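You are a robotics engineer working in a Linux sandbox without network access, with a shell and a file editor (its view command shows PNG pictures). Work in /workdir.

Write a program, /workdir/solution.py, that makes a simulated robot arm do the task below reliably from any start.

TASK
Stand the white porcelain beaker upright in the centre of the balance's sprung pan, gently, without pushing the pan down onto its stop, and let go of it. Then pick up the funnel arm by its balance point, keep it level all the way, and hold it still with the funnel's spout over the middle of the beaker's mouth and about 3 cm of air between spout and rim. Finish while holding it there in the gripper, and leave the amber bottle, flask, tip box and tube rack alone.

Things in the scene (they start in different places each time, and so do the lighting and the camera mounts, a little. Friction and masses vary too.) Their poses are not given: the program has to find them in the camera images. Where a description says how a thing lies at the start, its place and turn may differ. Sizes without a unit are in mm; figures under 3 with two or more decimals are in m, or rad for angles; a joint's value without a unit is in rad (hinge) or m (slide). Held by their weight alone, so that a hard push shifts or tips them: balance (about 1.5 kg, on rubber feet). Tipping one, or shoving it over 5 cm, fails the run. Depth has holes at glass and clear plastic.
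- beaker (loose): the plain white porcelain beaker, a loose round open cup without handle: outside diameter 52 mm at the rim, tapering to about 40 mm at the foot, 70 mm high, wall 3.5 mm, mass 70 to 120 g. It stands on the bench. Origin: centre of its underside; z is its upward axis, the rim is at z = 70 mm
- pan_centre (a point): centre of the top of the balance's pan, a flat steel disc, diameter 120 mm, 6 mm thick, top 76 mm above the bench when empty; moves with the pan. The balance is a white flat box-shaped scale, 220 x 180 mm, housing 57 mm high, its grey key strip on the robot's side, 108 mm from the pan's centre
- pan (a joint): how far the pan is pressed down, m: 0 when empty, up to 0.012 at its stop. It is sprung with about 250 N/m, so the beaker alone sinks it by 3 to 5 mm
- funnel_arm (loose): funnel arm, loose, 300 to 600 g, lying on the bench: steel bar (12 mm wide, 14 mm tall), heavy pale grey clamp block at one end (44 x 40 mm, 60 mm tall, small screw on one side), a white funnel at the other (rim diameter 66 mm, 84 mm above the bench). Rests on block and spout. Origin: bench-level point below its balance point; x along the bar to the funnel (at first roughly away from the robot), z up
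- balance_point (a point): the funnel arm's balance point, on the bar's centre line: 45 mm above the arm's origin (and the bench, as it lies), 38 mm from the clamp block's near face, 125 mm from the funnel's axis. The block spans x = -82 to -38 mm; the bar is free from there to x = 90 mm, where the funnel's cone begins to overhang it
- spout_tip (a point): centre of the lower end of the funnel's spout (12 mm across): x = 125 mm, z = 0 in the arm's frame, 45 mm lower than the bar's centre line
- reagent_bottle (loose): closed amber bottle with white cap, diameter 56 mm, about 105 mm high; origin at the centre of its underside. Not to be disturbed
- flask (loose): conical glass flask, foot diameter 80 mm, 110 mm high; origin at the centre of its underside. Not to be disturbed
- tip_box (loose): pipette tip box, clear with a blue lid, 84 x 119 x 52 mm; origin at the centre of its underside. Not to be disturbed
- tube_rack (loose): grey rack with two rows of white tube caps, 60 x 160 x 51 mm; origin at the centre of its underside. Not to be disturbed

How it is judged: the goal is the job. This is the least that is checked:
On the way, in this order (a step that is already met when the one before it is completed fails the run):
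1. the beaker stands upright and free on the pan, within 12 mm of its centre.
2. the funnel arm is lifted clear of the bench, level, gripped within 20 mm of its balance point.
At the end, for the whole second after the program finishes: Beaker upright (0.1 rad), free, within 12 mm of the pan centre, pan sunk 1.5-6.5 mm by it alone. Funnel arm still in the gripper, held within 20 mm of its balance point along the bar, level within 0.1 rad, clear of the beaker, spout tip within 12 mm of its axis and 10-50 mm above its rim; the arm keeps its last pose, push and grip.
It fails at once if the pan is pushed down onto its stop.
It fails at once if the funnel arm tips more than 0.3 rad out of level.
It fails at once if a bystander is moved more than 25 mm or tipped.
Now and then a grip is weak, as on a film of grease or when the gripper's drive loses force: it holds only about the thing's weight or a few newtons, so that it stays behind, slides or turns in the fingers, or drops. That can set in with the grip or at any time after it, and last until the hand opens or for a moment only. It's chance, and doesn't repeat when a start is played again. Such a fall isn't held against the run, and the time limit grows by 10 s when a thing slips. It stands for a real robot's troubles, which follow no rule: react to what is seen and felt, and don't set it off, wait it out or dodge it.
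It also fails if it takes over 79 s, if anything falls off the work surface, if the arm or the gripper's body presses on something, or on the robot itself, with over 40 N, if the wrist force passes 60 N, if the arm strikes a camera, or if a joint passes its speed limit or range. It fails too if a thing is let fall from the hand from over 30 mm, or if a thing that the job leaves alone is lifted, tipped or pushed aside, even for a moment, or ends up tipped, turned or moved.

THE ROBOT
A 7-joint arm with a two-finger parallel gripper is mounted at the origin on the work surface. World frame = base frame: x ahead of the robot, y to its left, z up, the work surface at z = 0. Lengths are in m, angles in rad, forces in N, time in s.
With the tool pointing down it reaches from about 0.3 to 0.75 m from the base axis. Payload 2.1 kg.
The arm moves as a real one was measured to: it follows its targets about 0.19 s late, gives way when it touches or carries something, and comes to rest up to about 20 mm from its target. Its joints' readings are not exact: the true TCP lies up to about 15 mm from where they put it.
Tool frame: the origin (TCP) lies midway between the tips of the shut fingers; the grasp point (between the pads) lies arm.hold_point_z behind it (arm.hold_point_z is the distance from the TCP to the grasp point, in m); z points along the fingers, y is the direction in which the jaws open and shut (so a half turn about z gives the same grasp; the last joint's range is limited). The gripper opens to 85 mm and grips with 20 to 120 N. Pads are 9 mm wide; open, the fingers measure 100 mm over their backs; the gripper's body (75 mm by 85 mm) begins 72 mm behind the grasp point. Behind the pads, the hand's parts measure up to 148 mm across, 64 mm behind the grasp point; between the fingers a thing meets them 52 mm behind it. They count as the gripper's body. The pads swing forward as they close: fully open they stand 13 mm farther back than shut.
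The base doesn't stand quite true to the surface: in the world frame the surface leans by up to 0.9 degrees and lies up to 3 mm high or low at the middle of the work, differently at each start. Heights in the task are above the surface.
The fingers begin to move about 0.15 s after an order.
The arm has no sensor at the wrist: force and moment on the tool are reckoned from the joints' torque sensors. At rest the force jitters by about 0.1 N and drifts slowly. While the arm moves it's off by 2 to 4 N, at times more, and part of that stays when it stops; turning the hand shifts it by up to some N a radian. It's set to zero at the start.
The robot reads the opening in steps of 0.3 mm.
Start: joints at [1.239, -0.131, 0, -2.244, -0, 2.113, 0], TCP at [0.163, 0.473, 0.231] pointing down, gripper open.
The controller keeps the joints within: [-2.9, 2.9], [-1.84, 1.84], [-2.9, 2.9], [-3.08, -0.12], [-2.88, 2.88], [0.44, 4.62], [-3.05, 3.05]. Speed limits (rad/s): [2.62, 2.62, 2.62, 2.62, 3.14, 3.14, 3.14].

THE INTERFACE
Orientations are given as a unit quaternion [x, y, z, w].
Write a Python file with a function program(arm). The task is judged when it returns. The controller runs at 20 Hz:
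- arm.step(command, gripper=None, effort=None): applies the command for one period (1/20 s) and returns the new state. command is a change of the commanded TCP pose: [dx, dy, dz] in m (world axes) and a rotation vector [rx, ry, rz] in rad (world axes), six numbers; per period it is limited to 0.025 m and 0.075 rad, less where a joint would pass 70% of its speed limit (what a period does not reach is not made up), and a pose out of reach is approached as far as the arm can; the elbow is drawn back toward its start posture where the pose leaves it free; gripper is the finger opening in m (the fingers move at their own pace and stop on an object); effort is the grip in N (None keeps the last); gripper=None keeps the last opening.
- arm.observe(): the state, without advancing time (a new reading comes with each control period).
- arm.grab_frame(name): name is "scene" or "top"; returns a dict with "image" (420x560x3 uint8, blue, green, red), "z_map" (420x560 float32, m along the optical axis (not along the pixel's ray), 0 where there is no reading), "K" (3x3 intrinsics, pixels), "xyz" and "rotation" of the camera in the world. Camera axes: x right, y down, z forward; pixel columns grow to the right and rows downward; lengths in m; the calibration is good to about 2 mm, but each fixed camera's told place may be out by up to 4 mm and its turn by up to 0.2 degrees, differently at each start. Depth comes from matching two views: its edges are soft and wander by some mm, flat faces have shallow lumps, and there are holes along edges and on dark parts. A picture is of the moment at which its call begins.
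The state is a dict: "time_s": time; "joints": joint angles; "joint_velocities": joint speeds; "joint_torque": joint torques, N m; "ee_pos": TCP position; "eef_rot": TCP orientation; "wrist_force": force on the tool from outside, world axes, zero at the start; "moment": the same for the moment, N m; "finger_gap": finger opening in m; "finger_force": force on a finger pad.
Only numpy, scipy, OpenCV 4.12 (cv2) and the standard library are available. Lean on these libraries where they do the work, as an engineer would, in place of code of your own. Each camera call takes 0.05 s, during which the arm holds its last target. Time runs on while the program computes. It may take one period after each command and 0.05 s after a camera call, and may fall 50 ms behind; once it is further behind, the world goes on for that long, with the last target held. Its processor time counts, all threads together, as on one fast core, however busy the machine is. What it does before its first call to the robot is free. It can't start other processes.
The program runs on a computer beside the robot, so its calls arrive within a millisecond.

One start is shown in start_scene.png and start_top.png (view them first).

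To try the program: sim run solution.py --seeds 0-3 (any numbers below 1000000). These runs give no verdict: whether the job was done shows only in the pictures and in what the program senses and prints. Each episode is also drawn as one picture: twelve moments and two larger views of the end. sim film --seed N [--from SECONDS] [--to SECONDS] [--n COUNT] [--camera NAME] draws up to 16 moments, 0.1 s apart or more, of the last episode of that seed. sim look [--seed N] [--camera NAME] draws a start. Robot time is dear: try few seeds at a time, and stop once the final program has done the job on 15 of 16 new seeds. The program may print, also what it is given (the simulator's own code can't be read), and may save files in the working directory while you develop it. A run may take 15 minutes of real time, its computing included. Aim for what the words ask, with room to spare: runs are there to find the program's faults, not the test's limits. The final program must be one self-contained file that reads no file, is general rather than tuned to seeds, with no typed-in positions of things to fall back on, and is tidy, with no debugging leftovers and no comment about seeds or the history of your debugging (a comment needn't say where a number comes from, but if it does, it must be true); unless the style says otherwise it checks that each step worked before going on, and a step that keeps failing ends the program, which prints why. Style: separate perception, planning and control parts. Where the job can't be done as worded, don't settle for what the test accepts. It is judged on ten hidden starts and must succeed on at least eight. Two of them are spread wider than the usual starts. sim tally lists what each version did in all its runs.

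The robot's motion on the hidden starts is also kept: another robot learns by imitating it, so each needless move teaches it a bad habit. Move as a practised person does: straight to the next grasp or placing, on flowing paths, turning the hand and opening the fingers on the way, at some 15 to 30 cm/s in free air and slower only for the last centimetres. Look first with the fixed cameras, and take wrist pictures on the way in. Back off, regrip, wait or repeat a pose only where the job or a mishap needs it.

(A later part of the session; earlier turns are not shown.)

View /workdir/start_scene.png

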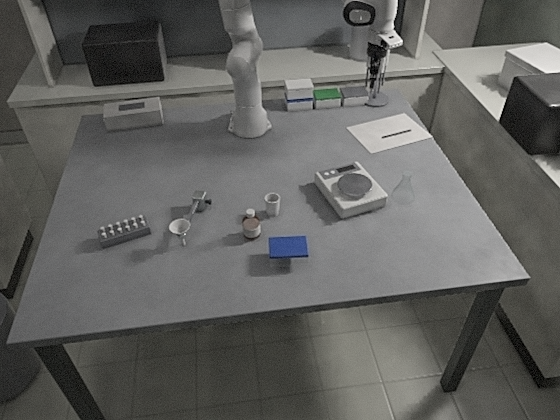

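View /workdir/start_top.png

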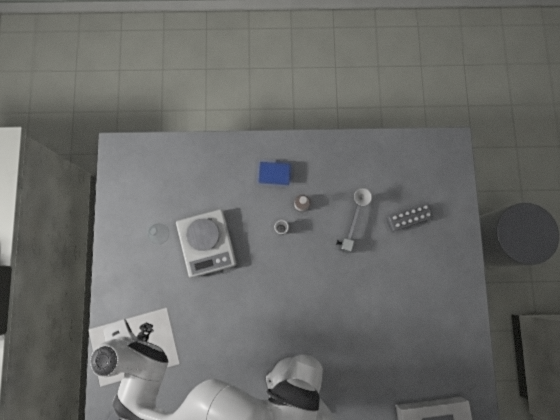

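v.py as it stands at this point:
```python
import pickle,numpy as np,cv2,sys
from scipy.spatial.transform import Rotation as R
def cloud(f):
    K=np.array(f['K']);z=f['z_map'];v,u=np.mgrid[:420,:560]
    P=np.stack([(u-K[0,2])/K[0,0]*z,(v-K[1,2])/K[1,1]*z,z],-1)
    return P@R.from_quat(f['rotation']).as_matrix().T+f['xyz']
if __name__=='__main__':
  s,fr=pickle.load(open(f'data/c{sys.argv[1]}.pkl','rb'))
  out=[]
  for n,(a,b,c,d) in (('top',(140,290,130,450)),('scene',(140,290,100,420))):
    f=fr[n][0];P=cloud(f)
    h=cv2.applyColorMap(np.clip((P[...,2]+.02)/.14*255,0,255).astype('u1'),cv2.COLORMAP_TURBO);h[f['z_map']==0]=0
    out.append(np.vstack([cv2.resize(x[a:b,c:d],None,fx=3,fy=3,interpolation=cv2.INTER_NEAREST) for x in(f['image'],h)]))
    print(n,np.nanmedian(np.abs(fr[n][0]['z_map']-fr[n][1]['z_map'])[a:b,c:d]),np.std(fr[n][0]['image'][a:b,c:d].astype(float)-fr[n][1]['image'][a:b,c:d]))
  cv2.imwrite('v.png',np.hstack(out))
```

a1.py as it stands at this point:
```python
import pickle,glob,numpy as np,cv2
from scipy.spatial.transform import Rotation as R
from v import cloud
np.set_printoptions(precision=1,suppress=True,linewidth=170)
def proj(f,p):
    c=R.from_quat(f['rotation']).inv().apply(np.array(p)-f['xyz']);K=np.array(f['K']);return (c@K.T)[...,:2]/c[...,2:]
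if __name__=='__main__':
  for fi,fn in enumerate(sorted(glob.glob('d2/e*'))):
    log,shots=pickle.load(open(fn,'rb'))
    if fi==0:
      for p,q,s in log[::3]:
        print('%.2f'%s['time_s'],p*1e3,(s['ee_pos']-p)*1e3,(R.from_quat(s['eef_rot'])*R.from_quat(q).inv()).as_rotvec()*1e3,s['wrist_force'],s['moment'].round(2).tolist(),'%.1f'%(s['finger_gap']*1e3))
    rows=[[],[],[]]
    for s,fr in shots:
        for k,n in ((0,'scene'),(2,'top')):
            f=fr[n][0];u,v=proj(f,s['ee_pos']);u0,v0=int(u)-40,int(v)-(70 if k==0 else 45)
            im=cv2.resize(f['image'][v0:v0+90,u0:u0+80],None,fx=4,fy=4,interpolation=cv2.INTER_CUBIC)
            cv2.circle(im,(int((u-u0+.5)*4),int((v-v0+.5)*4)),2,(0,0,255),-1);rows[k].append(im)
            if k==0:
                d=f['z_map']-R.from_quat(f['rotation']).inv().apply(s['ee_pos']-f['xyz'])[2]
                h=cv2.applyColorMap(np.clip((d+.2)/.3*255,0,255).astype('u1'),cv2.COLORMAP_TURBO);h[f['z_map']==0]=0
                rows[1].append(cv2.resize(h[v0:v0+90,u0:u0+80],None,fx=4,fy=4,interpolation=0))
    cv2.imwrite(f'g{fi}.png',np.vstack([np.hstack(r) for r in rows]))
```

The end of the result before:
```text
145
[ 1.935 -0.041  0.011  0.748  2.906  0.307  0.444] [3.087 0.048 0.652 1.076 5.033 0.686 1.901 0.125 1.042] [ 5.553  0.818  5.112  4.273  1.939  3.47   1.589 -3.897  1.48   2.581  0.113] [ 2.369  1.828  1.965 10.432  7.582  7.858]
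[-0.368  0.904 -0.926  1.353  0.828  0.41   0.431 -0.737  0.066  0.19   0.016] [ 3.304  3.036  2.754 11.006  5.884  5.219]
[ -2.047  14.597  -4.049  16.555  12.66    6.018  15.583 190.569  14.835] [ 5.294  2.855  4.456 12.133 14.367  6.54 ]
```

```bash
cd /workdir; cat > p0.py <<'E'
import pickle,numpy as np,cv2,time
from v import cloud
from a1 import proj
def avg(fs):
    f=dict(fs[0]);z=np.array([g['z_map'] for g in fs]);f['z_map']=z.sum(0)/np.maximum((z>0).sum(0),1);f['image']=np.mean([g['image'] for g in fs],0);return f
def plane(f):
    P=cloud(f)[f['z_map']>0];P=P[(P[:,0]>.25)&(P[:,0]<.85)&(abs(P[:,1])<.55)&(abs(P[:,2])<.03)]
    A=np.c_[P[:,:2],np.ones(len(P))];m=np.ones(len(P),bool)
    for _ in range(4):
        c=np.linalg.lstsq(A[m],P[m,2])[0];m=abs(A@c-P[:,2])<.01
    return c
C=.003
def hmap(f,c):
    P=cloud(f)[f['z_map']>0];h=P[:,2]-P[:,:2]@c[:2]-c[2];i=np.round((P[:,:2]-[.2,-.6])/C).astype(int);m=(i>=0).all(1)&(i<[240,400]).all(1)
    S=np.zeros((240,400),'f4');N=S.copy();np.add.at(S,tuple(i[m].T),h[m]);np.add.at(N,tuple(i[m].T),1)
    S=cv2.GaussianBlur(S,(0,0),.7);N=cv2.GaussianBlur(N,(0,0),.7);return np.where(N>.05,S/np.maximum(N,1e-6),0).astype('f4')
def match(H,prof):
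    n=int(prof[-1][0]/C)+1;r=np.hypot(*np.mgrid[-n:n+1,-n:n+1])*C;t=np.interp(r,*zip(*prof)).astype('f4');m=(r<=prof[-1][0]).astype('f4')
    s=cv2.matchTemplate(H,t,cv2.TM_SQDIFF,mask=m)/m.sum();i=np.unravel_index(s.argmin(),s.shape);b=s.min()**.5;s[max(i[0]-10,0):i[0]+10,max(i[1]-10,0):i[1]+10]=1
    return (np.array(i)+n)*C+[.2,-.6],b,s.min()**.5
if __name__=='__main__':
  rows=[];hs=[]
  for k in range(11):
    s,fr=pickle.load(open(f'data/c{k}.pkl','rb'));F={n:avg(fr[n][:3]) for n in fr};c=plane(F['top']);H=hmap(F['top'],c);r=[];hh=[]
    for nm,h,prof in (('pan',.076,[(0,.076),(.056,.076),(.064,.057),(.08,.057)]),('beaker',.07,[(0,.005),(.012,.01),(.022,.05),(.026,.045),(.032,0),(.04,0)]),('funnel',.084,[(0,.055),(.028,.078),(.033,.06),(.039,.005),(.046,.003)])):
        p,a,b=match(H,prof);print(k,nm,p.round(3),'%.4f %.4f'%(a,b),end=' | ');p=np.r_[p,h+p@c[:2]+c[2]]
        for n in F:
            w=26 if nm=='pan' else 17;u,v=proj(F[n],p).round().astype(int);r.append(cv2.resize(F[n]['image'][v-w:v+w,u-w:u+w].astype('u1'),(174,174),interpolation=cv2.INTER_CUBIC))
        i,j=((p[:2]-[.2,-.6])/C).round().astype(int);r.append(cv2.resize(cv2.applyColorMap(np.clip(H[i-w:i+w,j-w:j+w][::-1,::-1]*2550,0,255).astype('u1'),cv2.COLORMAP_TURBO),(174,174),interpolation=0))
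    print();rows.append(np.vstack(r))
  cv2.imwrite('v.png',np.hstack(rows))
E
python3 p0.py
```

View /workdir/v.png

```text
0 pan [0.5 0.3] 0.0035 0.0100 | 0 beaker [0.7 0.1] 0.0109 0.0183 | 0 funnel [ 0.6 -0.1] 0.0125 0.0247 | 
1 pan [0.7 0.2] 0.0038 0.0118 | 1 beaker [ 0.6 -0.2] 0.0118 0.0188 | 1 funnel [ 0.6 -0.4] 0.0173 0.0247 | 
2 pan [0.6 0.1] 0.0039 0.0125 | 2 beaker [ 0.7 -0.1] 0.0114 0.0197 | 2 funnel [ 0.6 -0.2] 0.0120 0.0246 | 
3 pan [0.7 0.2] 0.0040 0.0109 | 3 beaker [ 0.6 -0. ] 0.0102 0.0178 | 3 funnel [ 0.7 -0.1] 0.0146 0.0247 | 
4 pan [0.6 0.2] 0.0034 0.0106 | 4 beaker [ 0.6 -0.1] 0.0094 0.0186 | 4 funnel [ 0.6 -0.2] 0.0107 0.0247 | 
5 pan [0.5 0.3] 0.0032 0.0111 | 5 beaker [ 0.5 -0.1] 0.0122 0.0191 | 5 funnel [ 0.6 -0.4] 0.0170 0.0247 | 
6 pan [0.6 0.3] 0.0039 0.0116 | 6 beaker [ 0.6 -0.2] 0.0100 0.0190 | 6 funnel [ 0.6 -0.3] 0.0129 0.0246 | 
7 pan [0.5 0.4] 0.0033 0.0112 | 7 beaker [ 0.5 -0. ] 0.0114 0.0196 | 7 funnel [ 0.6 -0.2] 0.0129 0.0248 | 
8 pan [0.6 0.2] 0.0032 0.0113 | 8 beaker [ 0.6 -0.1] 0.0117 0.0194 | 8 funnel [ 0.7 -0.3] 0.0155 0.0250 | 
9 pan [0.5 0.2] 0.0032 0.0107 | 9 beaker [ 0.5 -0.1] 0.0101 0.0191 | 9 funnel [ 0.5 -0.4] 0.0162 0.0253 | 
10 pan [0.7 0.3] 0.0039 0.0119 | 10 beaker [0.5 0. ] 0.0124 0.0188 | 10 funnel [ 0.6 -0.2] 0.0145 0.0249 |
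```

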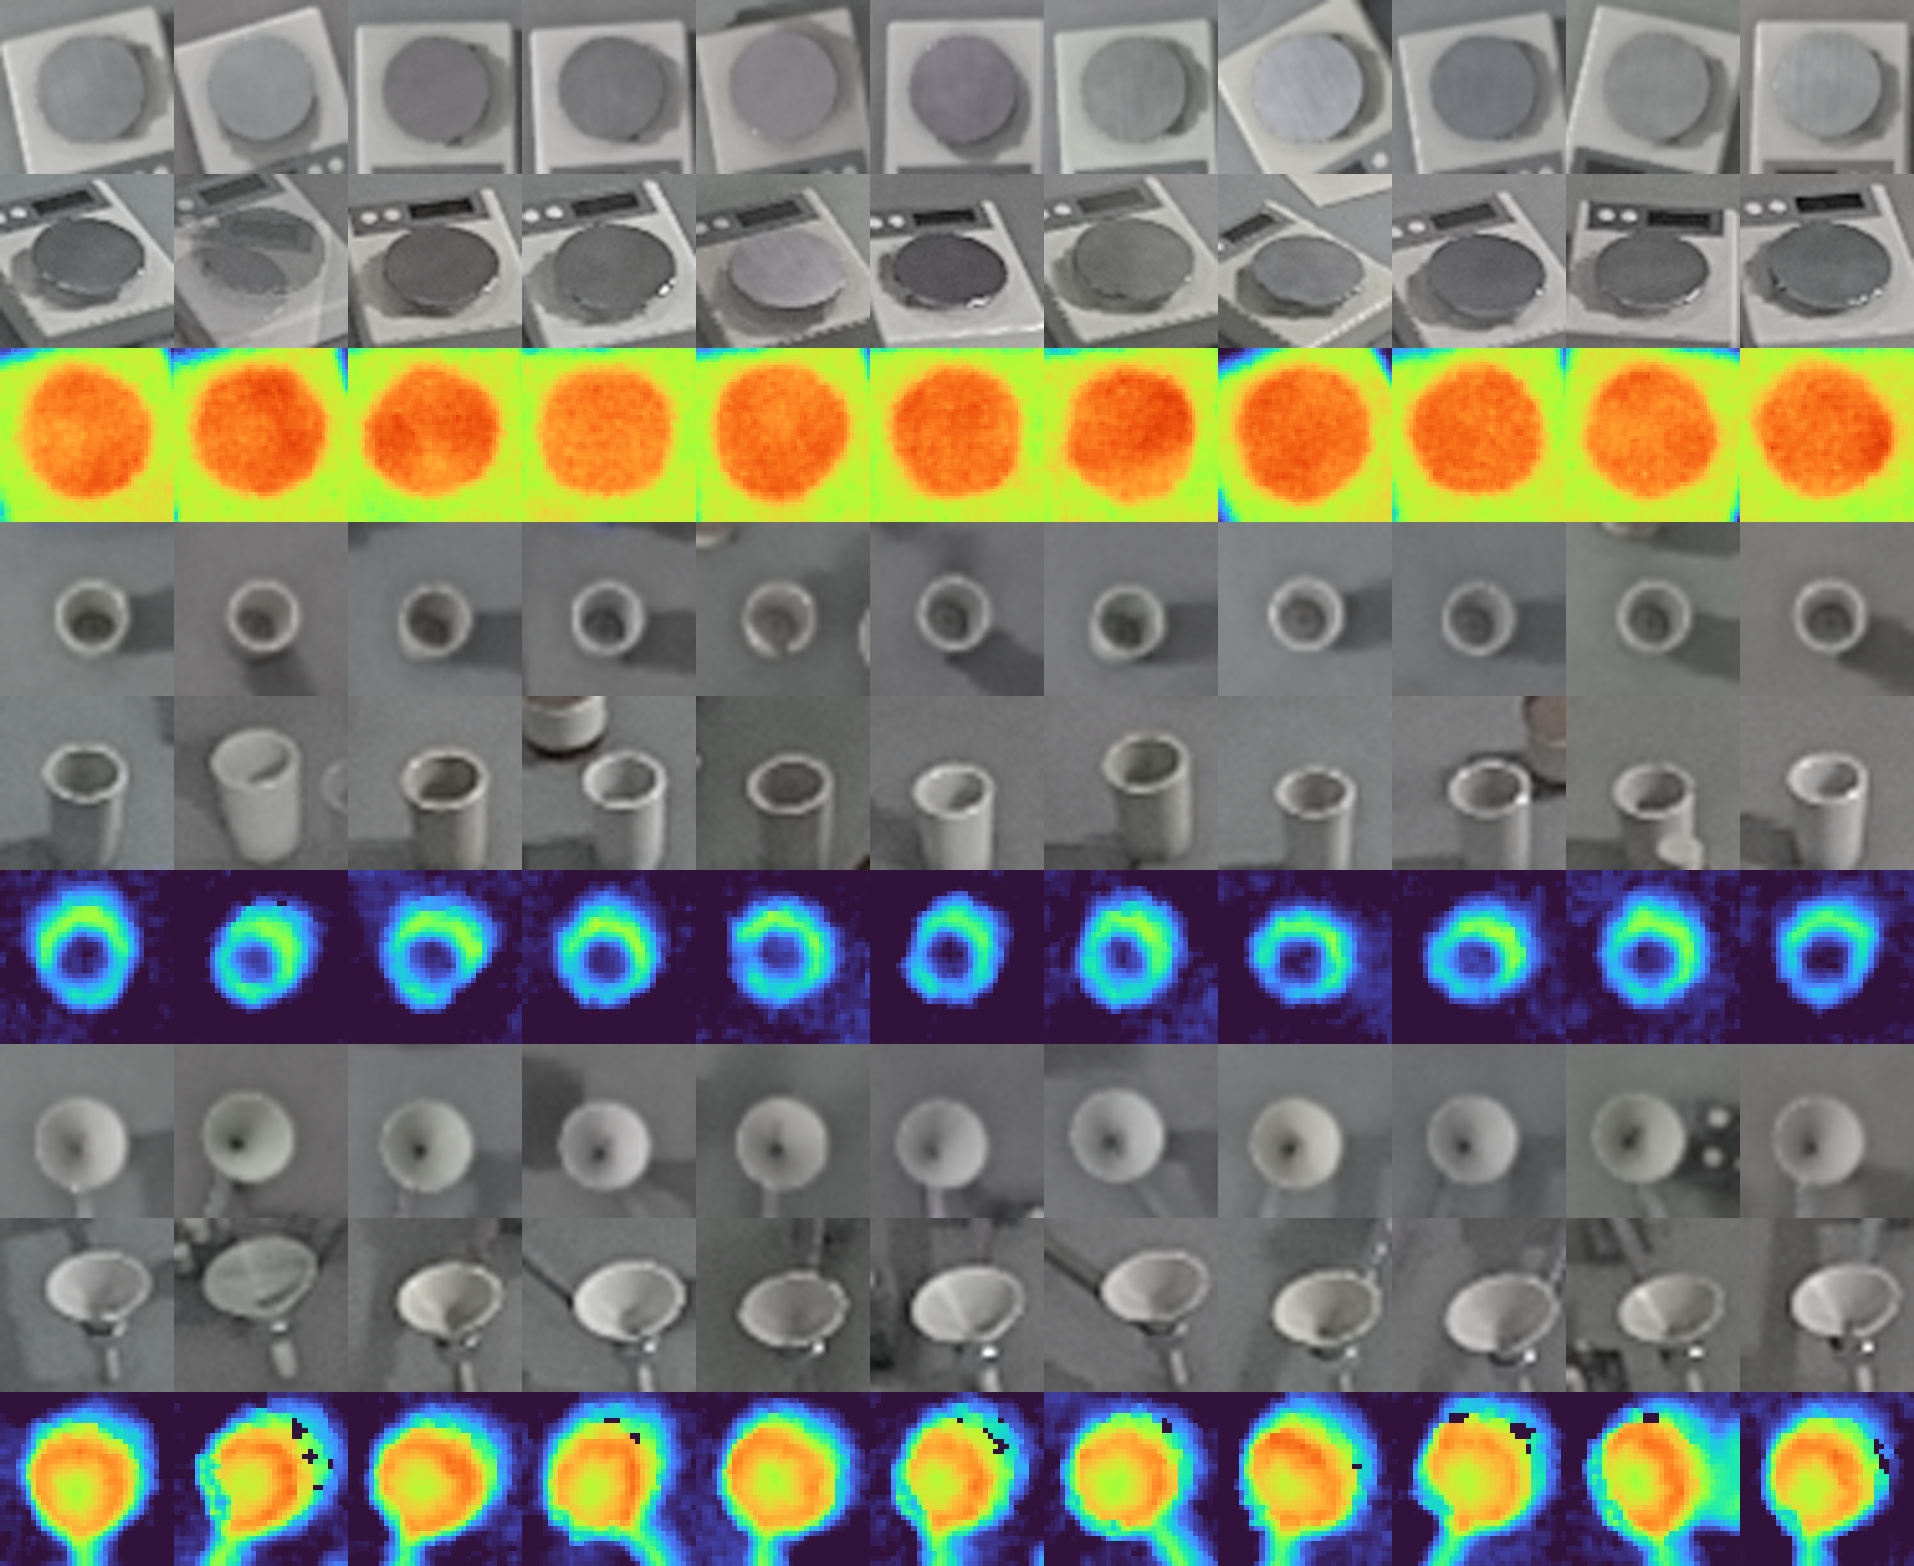

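```bash
cd /workdir; rm data/c1.pkl; cat > perc.py <<'E'
import itertools

import cv2
import numpy as np
from scipy.spatial.transform import Rotation

cv2.setNumThreads(1)

# ---------------------------------------------------------------- geometry (m)

UP = np.array([0.0, 0.0, 1.0])
PAN_HEIGHT, PAN_RADIUS, PAN_SINK = 0.076, 0.060, 0.004
BEAKER_HEIGHT, BEAKER_RADIUS, BEAKER_WALL = 0.070, 0.026, 0.0035
FUNNEL_HEIGHT, FUNNEL_RADIUS, FUNNEL_REACH = 0.084, 0.033, 0.125
BAR_HEIGHT, BAR_WIDTH = 0.045, 0.012
SPOUT_AIR = 0.030

LINKS = [(0, 0.333, 0), (0, 0, -1), (0, 0.316, 1), (0.0825, 0, 1),
         (-0.0825, 0.384, -1), (0, 0, 1), (0.088, 0.2984, 1)]  # a, d, quarter turns of twist
CAP_CENTRE, CAP_RADIUS = np.array([0, 0, -0.378]), 0.030  # dark cap on the wrist, tool frame


def tool_pose(joints):
    """TCP position and rotation matrix for the given joint angles."""
    pose = np.eye(4)
    for (a, d, sa), c, s in zip(LINKS, np.cos(joints), np.sin(joints)):
        ca = 1 - abs(sa)
        pose = pose @ np.array([[c, -s, 0, a], [s * ca, c * ca, -sa, -sa * d],
                                [s * sa, c * sa, ca, ca * d], [0, 0, 0, 1]])
    return pose[:3, 3], pose[:3, :3]


def turn(rotvec):
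    return cv2.Rodrigues(np.asarray(rotvec, float))[0]


def heading(yaw):
    return np.array([np.cos(yaw), np.sin(yaw), 0.0])


def hand_parts(gap):
    """The gripper's dark parts at an opening, as convex point sets in the tool frame."""
    def link(a, b, radius, half_width):
        rim = radius * np.array([heading(t)[:2] for t in np.arange(8) * np.pi / 4])
        return [(x, *(end + r)) for x in (-half_width, half_width) for end in (a, b) for r in rim]

    reach = gap / 2 - 0.0057
    swing = np.arccos(reach / 0.0575) - 0.872
    pivot, drive = np.array([0.0132, -0.1019]), np.array([0.0306, -0.1079])
    finger = pivot + [reach, np.sqrt(0.0575 ** 2 - reach ** 2)]
    knuckle = drive + 0.0317 * heading(swing - 0.12)[:2]
    heel = finger + [0.018, -0.0065]
    side = [link(pivot, finger, 0.005, 0.0185), link(drive, knuckle, 0.006, 0.011),
            link(knuckle, heel, 0.006, 0.0135), link(heel, finger, 0.006, 0.0135),
            link(finger, finger + [-0.003, 0.010], 0.004, 0.007)]
    body = [(0.0375 * np.cos(t), 0.0375 * np.sin(t), z)
            for t in np.arange(16) * np.pi / 8 for z in (-0.185, -0.140)]
    palm = body + list(itertools.product((-0.019, 0.019), (-0.038, 0.038), (-0.140, -0.098)))
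    return [np.array(part) * [1, s, 1] for part in side for s in (1, -1)] + [np.array(palm)]


# ------------------------------------------------------------------ perception

class Picture:
    """The mean of some frames from one camera, and the robot's state as they were taken."""

    def __init__(self, camera, frames, state):
        self.camera, self.state = camera, state
        self.K, self.xyz = np.array(frames[0]["K"]), np.array(frames[0]["xyz"])
        self.rotation = Rotation.from_quat(frames[0]["rotation"]).as_matrix()
        self.grey = sum(cv2.cvtColor(f["image"], cv2.COLOR_BGR2GRAY).astype(np.float32)
                        for f in frames) / len(frames)
        readings = sum((f["z_map"] > 0).astype(np.float32) for f in frames)
        self.depth = sum(f["z_map"] for f in frames) / np.maximum(readings, 1)

    def rays(self, mask):
        """Camera-frame rays, of unit depth, through the pixels of a mask."""
        v, u = np.nonzero(mask)
        return np.c_[u, v, np.ones(len(u))] @ np.linalg.inv(self.K).T

    def match(self, pixels, normals, style, reach):
        """Slide an outline over the picture; return its best shift (px) and how well it fits (0..1).

        Styles: "bright" or "dark" inside, "edge" of either sign, or a thin bright "ring".
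        """
        def response(shifts):
            def sample(out):
                at = (shifts[:, None] + pixels + out * normals).astype(np.float32)
                return cv2.remap(self.grey, at, None, cv2.INTER_CUBIC)

            if style == "ring":
                contrast = sample(0) - (sample(-1.4) + sample(1.4)) / 2
            else:
                contrast = sample(-0.7) - sample(0.7)
                contrast = {"bright": contrast, "dark": -contrast, "edge": abs(contrast)}[style]
            return np.arcsinh(contrast / 8).mean(axis=1)

        best = np.zeros(2)
        for span, step in ((reach, 0.7), (0.6, 0.1)):
            ticks = np.arange(-round(span / step), round(span / step) + 1) * step
            shifts = best + np.stack(np.meshgrid(ticks, ticks), -1).reshape(-1, 2)
            scores = response(shifts)
            best = shifts[scores.argmax()]
        return best, scores.max()


class Estimate:
    """Kalman filter over the cameras' and joints' errors, the bench, and the things' places.

    Everything is seen and planned in the one frame that this makes consistent.
    """

    PRIORS = {"top": [0.0025] * 3 + [0.002] * 3 + [0.002],  # shift, turn, depth scale
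              "scene": [0.0025] * 3 + [0.002] * 3 + [0.002],
              "joints": [0.006] * 7, "bench": [0.01, 0.01, 0.006],
              "pan": [0.02] * 2, "beaker": [0.02] * 2, "funnel": [0.02] * 2, "held": [0.002] * 3}

    def __init__(self):
        ends = np.cumsum([len(p) for p in self.PRIORS.values()])
        self.slots = {name: slice(end - len(p), end)
                      for (name, p), end in zip(self.PRIORS.items(), ends)}
        self.x = np.zeros(ends[-1])
        self.cov = np.diag(np.concatenate(list(self.PRIORS.values())) ** 2)

    def __getitem__(self, name):
        return self.x[self.slots[name]]

    def reset(self, name, value, spread):
        slot = self.slots[name]
        self.x[slot] = value
        self.cov[slot], self.cov[:, slot] = 0, 0
        self.loosen(name, spread)

    def loosen(self, name, spread):
        slot = self.slots[name]
        self.cov[slot, slot] += np.eye(slot.stop - slot.start) * np.square(spread)

    def update(self, predict, measured, noise, gate=4.5):
        """Take in a measurement of predict(); refuse it if it is over `gate` sigmas out."""
        predicted, slopes = predict(), []
        for i in range(len(self.x)):
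            self.x[i] += 1e-5
            slopes.append((predict() - predicted) / 1e-5)
            self.x[i] -= 1e-5
        slopes, error = np.array(slopes).T, measured - predicted
        weight = np.linalg.inv(slopes @ self.cov @ slopes.T + noise ** 2 * np.eye(len(error)))
        self.last = (error, (error @ weight @ error) ** .5)
        if error @ weight @ error > gate ** 2:
            return False
        gain = self.cov @ slopes.T @ weight
        self.x += gain @ error
        self.cov -= gain @ slopes @ self.cov
        self.cov = (self.cov + self.cov.T) / 2
        return True

    def camera(self, picture):
        error = self[picture.camera]
        return picture.xyz + error[:3], turn(error[3:6]) @ picture.rotation

    def project(self, picture, points):
        xyz, rotation = self.camera(picture)
        seen = (points - xyz) @ rotation @ picture.K.T
        return seen[..., :2] / seen[..., 2:]

    def to_world(self, picture, points):
        xyz, rotation = self.camera(picture)
        return xyz + (1 + self[picture.camera][6]) * points @ rotation.T

    def hand(self, state):
        return tool_pose(state["joints"] + self["joints"])

    def on_hand(self, state, point):
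        position, rotation = self.hand(state)
        return position + point @ rotation.T

    def height(self, points):
        """Height above the bench."""
        slope, level = self["bench"][:2], self["bench"][2]
        return points[..., 2] - (points[..., :2] - [0.55, 0]) @ slope - level

    def normal(self):
        normal = np.r_[-self["bench"][:2], 1]
        return normal / np.linalg.norm(normal)

    def above(self, xy, height):
        """The point at a height over a place on the bench."""
        foot = np.r_[xy[:2], 0.0]
        return foot - UP * self.height(foot) + height * self.normal()


# radius, outline style, least fit
ROUND = {"pan": (PAN_RADIUS, "edge", 0.8), "cap": (CAP_RADIUS, "dark", 1.5),
         "beaker": (BEAKER_RADIUS - BEAKER_WALL / 2, "ring", 0.6),
         "funnel": (FUNNEL_RADIUS, "bright", 0.8)}
TOPS = {"pan": PAN_HEIGHT, "beaker": BEAKER_HEIGHT, "funnel": FUNNEL_HEIGHT}


def find_circle(est, picture, name, centre, axis, reach):
    """The pixel at which a round thing's centre is seen, near where it's expected, or None."""
    radius, style, least = ROUND[name]
    angles = np.linspace(0, 2 * np.pi, 48, endpoint=False)
    across = np.cross(axis, [1, 0, 0])
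    across /= np.linalg.norm(across)
    circle = np.outer(np.cos(angles), across) + np.outer(np.sin(angles), np.cross(axis, across))
    pixels, middle = est.project(picture, centre + radius * circle), est.project(picture, centre)
    normals = (np.roll(pixels, 1, 0) - np.roll(pixels, -1, 0))[:, ::-1] * [1, -1]
    normals /= np.linalg.norm(normals, axis=1, keepdims=True)
    normals *= np.sign(np.sum(normals * (pixels - middle)))
    shift, fit = picture.match(pixels, normals, style, reach)
    est.dbg = (name, picture, pixels + shift, shift, fit)
    return middle + shift if fit > least else None


def sight_circle(est, picture, name, centre, axis, reach, noise=0.35):
    """Find a round thing whose centre() depends on the estimate, and learn from it."""
    seen = find_circle(est, picture, name, centre(), axis, reach)
    return seen is not None and est.update(lambda: est.project(picture, centre()), seen, noise)


def sight_cap(est, picture):
    axis = est.hand(picture.state)[1][:, 2]
    return sight_circle(est, picture, "cap", lambda: est.on_hand(picture.state, CAP_CENTRE), axis, 8)


def sight_gripper(est, picture):
    """Match the dark silhouette of the gripper's linkage in the front view."""
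    zoom, state = 4, picture.state
    parts = [est.project(picture, est.on_hand(state, p)) for p in hand_parts(state["finger_gap"])]
    corner = np.vstack(parts).min(axis=0) - 3
    size = (np.vstack(parts).max(axis=0) + 3 - corner) * zoom
    mask = np.zeros(size[::-1].astype(int), np.uint8)
    for part in parts:
        cv2.fillConvexPoly(mask, cv2.convexHull(np.int32(np.round((part - corner) * zoom))), 255)
    outline = np.vstack(cv2.findContours(mask, cv2.RETR_LIST, cv2.CHAIN_APPROX_NONE)[0])[::5, 0]
    soft = cv2.GaussianBlur(mask.astype(np.float32), (0, 0), 2.5)
    u, v = outline.T
    normals = np.c_[soft[v, u - 1] - soft[v, u + 1], soft[v - 1, u] - soft[v + 1, u]]
    normals /= np.linalg.norm(normals, axis=1, keepdims=True) + 1e-6
    pixels = corner + outline / zoom

    def middle():
        return est.project(picture, est.on_hand(state, np.array([0, 0, -0.08])))

    low = pixels[:, 1] > est.project(picture, est.on_hand(state, np.array([0, 0, -0.135])))[1]
    shift, fit = picture.match(pixels[low], normals[low], "dark", 5)
    est.dbg = ("grip", picture, pixels[low] + shift, shift, fit)
    return fit > 1.2 and est.update(middle, middle() + shift, 0.4)


def in_work_area(points):
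    return (abs(points[:, 0] - 0.56) < 0.33) & (abs(points[:, 1]) < 0.6)


def sight_bench(est, picture):
    """Fit the bench's plane in one camera's depth, and learn from it."""
    mask = np.zeros(picture.depth.shape, bool)
    mask[::3, ::3] = picture.depth[::3, ::3] > 0
    seen = picture.rays(mask) * picture.depth[mask][:, None]
    world = est.to_world(picture, seen)
    keep = in_work_area(world) & (abs(world[:, 2]) < 0.035)
    seen, flat = seen[keep], np.ones(keep.sum(), bool)
    for tolerance in (0.015, 0.010, 0.008):
        plane = np.linalg.lstsq(seen[flat], np.ones(flat.sum()), rcond=None)[0]
        flat = abs(seen @ plane - 1) < tolerance * np.linalg.norm(plane)
    xyz, rotation = est.camera(picture)
    rays = (np.array([[0.35, -0.4, 0], [0.35, 0.4, 0], [0.8, 0, 0]]) - xyz) @ rotation
    props = rays / (rays @ plane)[:, None]
    est.update(lambda: est.height(est.to_world(picture, props)), np.zeros(3), 0.0007, np.inf)


class HeightMap:
    """Heights over the bench on a regular grid, from the top camera."""

    CELL, ORIGIN, SHAPE = 0.003, np.array([0.17, -0.66]), (260, 440)
    # (radius, height) through each round thing as depth shows it, and the worst misfit accepted
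    PROFILES = {
        "pan": ([(0, 0.076), (0.056, 0.076), (0.064, 0.057), (0.080, 0.057)], 0.008),
        "beaker": ([(0, 0.005), (0.012, 0.010), (0.022, 0.042), (0.026, 0.038), (0.034, 0.003),
                    (0.040, 0)], 0.015),
        "funnel": ([(0, 0.055), (0.028, 0.078), (0.033, 0.060), (0.039, 0.015), (0.046, 0.005)], 0.021)}

    def __init__(self, est, picture):
        mask = picture.depth > 0
        points = est.to_world(picture, picture.rays(mask) * picture.depth[mask][:, None])
        heights = est.height(points)
        cells = np.round((points[:, :2] - self.ORIGIN) / self.CELL).astype(int)
        keep = (cells >= 0).all(1) & (cells < self.SHAPE).all(1) & (abs(heights) < 0.13)
        cells = np.ravel_multi_index(cells[keep].T, self.SHAPE)
        total, count = (cv2.GaussianBlur(np.bincount(cells, w, np.prod(self.SHAPE)).reshape(self.SHAPE),
                                         (0, 0), 0.7) for w in (heights[keep], np.ones(len(cells))))
        self.grid = np.float32(np.where(count > 0.05, total / np.maximum(count, 0.05), 0))

        solid = np.c_[points[keep, :2], heights[keep]]
        holes = cv2.morphologyEx(np.uint8(~mask), cv2.MORPH_OPEN, np.ones((4, 4), np.uint8))
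        xyz, rotation = est.camera(picture)
        rays = picture.rays(holes) @ rotation.T
        glass = xyz + rays * ((0.05 - xyz[2]) / rays[:, 2:])
        glass[:, 2] = 0.085
        self.obstacles = np.vstack([solid[solid[:, 2] > 0.025], glass[in_work_area(glass)]])

    def find(self, name):
        """Where the named round thing stands, or None."""
        profile, worst = self.PROFILES[name]
        n = int(profile[-1][0] / self.CELL) + 1
        radii = np.hypot(*np.mgrid[-n:n + 1, -n:n + 1]) * self.CELL
        template = np.float32(np.interp(radii, *zip(*profile)))
        mask = np.float32(radii <= profile[-1][0])
        misfit = cv2.matchTemplate(self.grid, template, cv2.TM_SQDIFF, mask=mask) / mask.sum()
        best = np.array(np.unravel_index(misfit.argmin(), misfit.shape))
        self.dbg = misfit.min() ** .5
        return self.ORIGIN + (best + n) * self.CELL if misfit.min() < worst ** 2 else None

    def arm_yaw(self, funnel):
        """The heading from clamp block to funnel, found by swinging their shape about the funnel."""
        x, y = (g.ravel() for g in np.meshgrid(np.arange(-0.092, 0.085, 0.003),
                                               np.arange(-0.030, 0.031, 0.003)))
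        block = (abs(x + 0.060) < 0.022) & (abs(y) < 0.020)
        shape = np.where(block, 0.060, np.where((abs(y) < 0.007) & (x > -0.060), 0.048, 0))
        yaws = np.arange(-np.pi, np.pi, 0.01)[:, None]
        x = x - FUNNEL_REACH
        places = np.dstack([x * np.cos(yaws) - y * np.sin(yaws), x * np.sin(yaws) + y * np.cos(yaws)])
        cells = np.float32((places + funnel - self.ORIGIN) / self.CELL)[..., ::-1].copy()
        misfit = np.minimum(abs(cv2.remap(self.grid, cells, None, cv2.INTER_LINEAR) - shape), 0.035)
        misfit = misfit @ np.where(shape > 0, 2.0, 1.0) / len(shape)
        self.dbg = misfit.min()
        return yaws[misfit.argmin(), 0] if misfit.min() < 0.02 else None
E
cat > t1.py <<'E'
import pickle,glob,time,sys
from perc import *
np.set_printoptions(precision=2,suppress=True,linewidth=170)
tiles=[]
def tile(est):
    name,p,px,sh,fit=est.dbg;c=px.mean(0).round().astype(int);w=36 if name=='grip' else 26
    im=cv2.cvtColor(cv2.resize(cv2.getRectSubPix(p.grey,(2*w+1,2*w+1),tuple(map(float,c))),(260,260),interpolation=cv2.INTER_CUBIC).clip(0,255).astype('u1'),cv2.COLOR_GRAY2BGR)
    for q in (px-c+w+.5)*260/(2*w+1): im[int(np.clip(q[1],0,259)),int(np.clip(q[0],0,259))]=(0,0,255)
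    tiles.append(im);print('  ',name,p.camera,sh,'fit %.2f sig %.1f'%(fit,est.last[1]))
def start(s,fr):
    est=Estimate();P={n:Picture(n,fr[n][:2],s) for n in fr}
    for p in P.values(): sight_bench(est,p)
    H=HeightMap(est,P['top'])
    for n in TOPS:
        est.reset(n,H.find(n),.01);print('  misfit',H.dbg.round(4),end='')
        for p in P.values(): sight_circle(est,p,n,lambda:est.above(est[n],TOPS[n]),UP,6);tile(est)
    print('  yaw',H.arm_yaw(est['funnel']),H.dbg)
    return est,P
if __name__=='__main__':
  if sys.argv[1]=='a':
    for fn in sorted(glob.glob('data/*')):
        s,fr=pickle.load(open(fn,'rb'));t=time.process_time();est,P=start(s,fr);print(fn,time.process_time()-t,est['top']*1e3,est['scene']*1e3)
    n=6*2
  else:
    for fn in sorted(glob.glob('d2/*')):
        log,shots=pickle.load(open(fn,'rb'));est,P=start(*shots[0]);del tiles[-6:]
        for s,fr in shots:
            P={n:Picture(n,fr[n][:1],s) for n in fr}
            for p in P.values(): sight_cap(est,p);tile(est)
            t=time.process_time();sight_gripper(est,p);t=time.process_time()-t;tile(est);print(t,est['joints']*1e3,(est.hand(s)[0]-s['ee_pos'])*1e3)
    n=6
  im=np.vstack([np.hstack(tiles[i:i+n]) for i in range(0,len(tiles),n)]);cv2.imwrite('v.png',im if n==6 else cv2.resize(im,None,fx=.62,fy=.62,interpolation=cv2.INTER_AREA))
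E
export OMP_NUM_THREADS=1 OPENBLAS_NUM_THREADS=1; python3 t1.py a; python3 t1.py b
```

View /workdir/v.png

```text
  misfit 0.0037   pan top [-1.2 -0.4] fit 1.72 sig 0.4
   pan scene [-1.  -0.2] fit 2.23 sig 0.7
  misfit 0.0085   beaker top [0.4 1.4] fit 2.38 sig 0.5
   beaker scene [ 0.7 -0.4] fit 2.58 sig 1.1
  misfit 0.0128   funnel top [-0.9  1.9] fit 2.27 sig 0.7
   funnel scene [ 0.4 -0.2] fit 2.62 sig 0.7
  yaw 0.13840734641013697 0.011785803427943959
data/c0.pkl 0.12251626300000001 [-0.35 -0.5   0.11 -0.15  0.88  0.13 -0.99] [ 1.06  0.17 -1.04 -0.76 -2.11 -0.37  0.77]
  misfit 0.0041   pan top [-0.6 -1. ] fit 1.34 sig 0.4
   pan scene [-2.2 -1. ] fit 2.08 sig 1.6
  misfit 0.0103   beaker top [1.  1.7] fit 2.36 sig 0.7
   beaker scene [ 1.3 -0.3] fit 2.47 sig 1.8
  misfit 0.0159   funnel top [-1.4  2.3] fit 2.12 sig 1.0
   funnel scene [ 0.6 -0.2] fit 2.63 sig 0.9
  yaw -0.09159265358985813 0.012954694658713668
data/c10.pkl 0.10373758999999999 [-1.2  -0.86 -1.39  0.96  1.18 -0.37 -0.06] [ 2.08  0.68  1.45 -1.12 -0.4  -0.34 -1.08]
  misfit 0.0039   pan top [-0.7 -0.4] fit 1.79 sig 0.3
   pan scene [-0.3  0.2] fit 2.09 sig 0.3
  misfit 0.0104   beaker top [-0.3  1.8] fit 2.23 sig 0.7
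   beaker scene [ 1.2 -0.1] fit 2.57 sig 1.6
  misfit 0.0123   funnel top [-2.   1.1] fit 2.18 sig 0.8
   funnel scene [0.6 0.1] fit 2.72 sig 1.0
  yaw -0.21159265358985557 0.011661578537027519
data/c2.pkl 0.09475499300000001 [ 0.36 -0.01 -0.07 -0.21  0.35  0.46 -0.7 ] [ 0.17 -0.71  0.87 -0.31  0.38  0.15  0.14]
  misfit 0.0042   pan top [-0.6 -0.4] fit 1.80 sig 0.3
   pan scene [-0.1 -0.7] fit 2.09 sig 0.6
  misfit 0.0091   beaker top [-1.8  1.7] fit 2.40 sig 0.9
   beaker scene [ 0.8 -0.2] fit 2.67 sig 1.1
  misfit 0.0131   funnel top [-1.5  2.3] fit 2.57 sig 1.0
   funnel scene [ 0.6 -0.2] fit 2.87 sig 0.9
  yaw 0.6284073464101265 0.015284655262652153
data/c3.pkl 0.09358161399999998 [-0.46  0.06 -2.02  0.8   2.22  0.11  1.43] [ 1.34 -0.97  2.34 -1.61 -0.5   0.54 -2.04]
  misfit 0.0036   pan top [ 0.1 -1.3] fit 1.30 sig 0.5
   pan scene [-0.7  0.7] fit 1.92 sig 0.8
  misfit 0.0072   beaker top [-1.   2.2] fit 2.07 sig 0.9
   beaker scene [0.2 0.5] fit 2.71 sig 0.9
  misfit 0.0115   funnel top [-1.1  1.2] fit 2.46 sig 0.6
   funnel scene [0.3 0.2] fit 2.63 sig 0.6
  yaw -0.12159265358985749 0.012263182238988703
data/c4.pkl 0.11009198799999997 [ 1.   -0.73 -0.67  0.3  -1.11  0.39  0.7 ] [-0.76  0.36  0.14 -0.93  0.33 -0.57  0.83]
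  misfit 0.0033   pan top [ 0.8 -0.5] fit 1.79 sig 0.3
   pan scene [-0.2  0. ] fit 2.37 sig 0.1
  misfit 0.0102   beaker top [-1.1  0.7] fit 2.32 sig 0.5
   beaker scene [-0.3  0.6] fit 2.43 sig 1.0
  misfit 0.0189   funnel top [-2.7  0.8] fit 2.37 sig 1.0
   funnel scene [-0.3  0.4] fit 2.80 sig 0.7
  yaw 0.05840734641013867 0.014234725671459073
data/c5.pkl 0.09624639300000004 [ 0.56 -0.58 -0.3  -2.01 -0.64  0.64  1.27] [-0.58  0.03  0.05  0.93  0.44 -0.65 -0.21]
  misfit 0.0042   pan top [ 0.3 -0.1] fit 1.73 sig 0.1
   pan scene [1.3 0. ] fit 1.98 sig 0.8
  misfit 0.0078   beaker top [-2.1  1.6] fit 2.27 sig 1.0
   beaker scene [ 0.3 -0.8] fit 2.37 sig 1.2
  misfit 0.0126   funnel top [-3.5  0.4] fit 2.42 sig 1.2
   funnel scene [ 0.2 -0.5] fit 2.63 sig 0.9
  yaw 0.6884073464101252 0.013389440747512976
data/c6.pkl 0.09188269500000001 [-0.21  0.54  0.87 -0.18  1.58 -0.7  -1.07] [ 0.78 -1.61 -0.66 -0.89 -2.22  1.96 -0.09]
  misfit 0.0035   pan top [ 0.1 -0.9] fit 1.40 sig 0.3
   pan scene [-0.1  0.1] fit 2.28 sig 0.1
  misfit 0.0093   beaker top [-0.3  0.9] fit 2.31 sig 0.3
   beaker scene [1.  0.3] fit 2.46 sig 1.5
  misfit 0.0137   funnel top [-2.4  1.5] fit 2.32 sig 1.0
   funnel scene [0.7 0.1] fit 2.61 sig 1.0
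  yaw -0.2615926535898545 0.014476611059901646
data/c7.pkl 0.09376877399999994 [ 0.25  0.34 -1.13 -0.03 -0.61  0.87  0.08] [ 0.08 -1.03  1.49 -0.01  1.39  0.06  0.15]
  misfit 0.0034   pan top [-0.1 -0.1] fit 1.75 sig 0.0
   pan scene [1.7 0.6] fit 2.09 sig 1.2
  misfit 0.0102   beaker top [-1.8  1. ] fit 2.13 sig 0.7
   beaker scene [0.2 0.2] fit 2.65 sig 0.4
  misfit 0.0159   funnel top [-3.1  0.9] fit 2.30 sig 1.2
   funnel scene [0.1 0.1] fit 2.49 sig 0.2
  yaw -0.29159265358985387 0.01352692794981622
data/c8.pkl 0.09307485500000001 [ 1.04  0.66 -1.15 -0.4  -1.42  0.31  1.56] [-0.8  -1.79  0.54 -0.36  1.01  1.25  0.1 ]
  misfit 0.0034   pan top [-0.1 -0.6] fit 1.70 sig 0.2
   pan scene [-1.3 -0.1] fit 1.91 sig 0.9
  misfit 0.0086   beaker top [0.1 1.1] fit 2.21 sig 0.4
   beaker scene [0.4 1. ] fit 2.31 sig 1.7
  misfit 0.0157   funnel top [-2.8  0.8] fit 2.12 sig 1.0
   funnel scene [0.2 0.3] fit 2.36 sig 0.6
  yaw 0.36840734641013206 0.013686239719477338
data/c9.pkl 0.09571395299999996 [ 0.44 -1.01 -0.77 -0.24  0.18  0.83  0.7 ] [-0.31  0.5   0.98 -0.24  0.53 -1.27  0.02]
  misfit 0.0037   pan top [-1.2 -0.4] fit 1.72 sig 0.4
   pan scene [-0.5  0.1] fit 2.24 sig 0.4
  misfit 0.0084   beaker top [0.3 1.2] fit 2.37 sig 0.4
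   beaker scene [ 0.3 -0.7] fit 2.56 sig 1.2
  misfit 0.0128   funnel top [-0.9  1.8] fit 2.27 sig 0.7
   funnel scene [ 0.1 -0.3] fit 2.62 sig 0.6
  yaw 0.13840734641013697 0.011864820774267416
   cap top [ 1.1 -1.3] fit 1.61 sig 0.8
   cap scene [-8.3 -8.3] fit 0.00 sig 0.8
   grip scene [-2.7 -0.3] fit 1.68 sig 3.2
0.003759047999999987 [-1.21  1.56 -1.43 -6.1   1.22 -9.    0.  ] [-0.84 -5.53 -4.26]
   cap top [-2.4 -0.4] fit 2.19 sig 2.5
   cap scene [ 0.9 -2. ] fit 1.81 sig 3.2
   grip scene [ 2.  -5.4] fit 1.83 sig 10.4
0.004654847999999989 [  3.99  -4.81   1.44 -12.86  -2.28  -8.92   0.  ] [-7.85  2.56 -4.03]
   cap top [-0.2  0.1] fit 2.28 sig 0.5
   cap scene [ 0.1 -0.8] fit 1.62 sig 1.7
   grip scene [ 1.9 -4.3] fit 1.84 sig 8.6
0.004632907999999991 [  4.24  -6.97   1.05 -14.25  -3.13  -8.69   0.  ] [-8.39  2.38 -2.92]
   cap top [ 0.1 -0.1] fit 2.37 sig 0.3
   cap scene [-1.4  0.1] fit 1.95 sig 3.3
   grip scene [ 2.8 -5.5] fit 1.90 sig 12.2
0.004307497999999965 [  2.72  -6.62   2.54 -14.56  -3.08  -4.52   0.  ] [-7.49 -0.25 -2.92]
   cap top [-0.4  0. ] fit 2.17 sig 0.9
   cap scene [-0.5  5.2] fit 1.31 sig 0.9
   grip scene [ 1.  -4.5] fit 1.72 sig 7.9
0.0038725890000000374 [  2.2   -7.04   3.1  -15.42  -3.23  -4.12   0.  ] [-5.55  5.79 -3.45]
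   cap top [0.1 0.5] fit 2.50 sig 1.3
   cap scene [ 0.5 -0.5] fit 1.69 sig 1.6
   grip scene [ 0.9 -5.5] fit 1.26 sig 10.4
0.004209599000000008 [  2.88  -7.9    2.6  -15.53  -3.19  -4.34   0.  ] [-6.78  2.97 -2.27]
  misfit 0.0037   pan top [-0.8  0. ] fit 1.61 sig 0.3
   pan scene [-2.4  1.2] fit 2.09 sig 2.0
  misfit 0.0107   beaker top [0.3 0.2] fit 2.39 sig 0.1
   beaker scene [0.  0.5] fit 2.45 sig 0.8
  misfit 0.0183   funnel top [-1.4  0.5] fit 2.38 sig 0.5
   funnel scene [0.  0.3] fit 2.80 sig 0.5
  yaw -0.38159265358985195 0.012932118819060926
   cap top [1.  1.2] fit 2.08 sig 1.2
   cap scene [-8.3 -8.3] fit 0.00 sig 1.2
   grip scene [ 1.6 -4.9] fit 1.57 sig 4.1
0.003811159000000064 [ -0.72 -15.33  -1.29   8.58   3.6    3.42   0.  ] [ 2.23  5.76 11.96]
   cap top [-3.5  0.8] fit 2.40 sig 4.3
   cap scene [0.5 6. ] fit 1.77 sig 7.8
   grip scene [ 0.8 -1.2] fit 1.58 sig 2.2
0.00494933799999997 [  5.13 -19.89   2.11  -5.15   7.36   3.34   0.  ] [1.14 6.18 8.26]
   cap top [-0.2  0.8] fit 2.33 sig 1.7
   cap scene [-0.4  6. ] fit 1.83 sig 9.8
   grip scene [-0.2 -1.1] fit 1.45 sig 2.2
0.004980258000000015 [  4.85 -20.6    1.14  -8.43   6.15   2.63   0.  ] [0.47 4.85 7.73]
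   cap top [0.8 0.2] fit 2.25 sig 2.0
   cap scene [-2.   6.8] fit 2.00 sig 12.3
   grip scene [-0.6 -0.6] fit 1.60 sig 1.8
0.004638608000000044 [  3.37 -19.02   2.1   -9.11   6.62   1.95   0.  ] [-2.01  3.85  7.33]
   cap top [-0.7 -0.4] fit 2.39 sig 1.8
   cap scene [1.5 6.7] fit 1.32 sig 1.8
   grip scene [-0.4 -0.8] fit 1.42 sig 1.8
0.003948589000000058 [  2.5  -19.13   3.12  -9.84   3.52   3.08   0.  ] [1.38 4.01 5.51]
   cap top [0.  0.8] fit 2.42 sig 2.0
   cap scene [-0.5  7.6] fit 1.72 sig 12.2
   grip scene [-0.5 -2.7] fit 1.38 sig 5.9
0.003954208999999986 [  2.63 -17.33   2.86  -9.46   3.85   3.12   0.  ] [-0.28  4.27  7.2 ]
```

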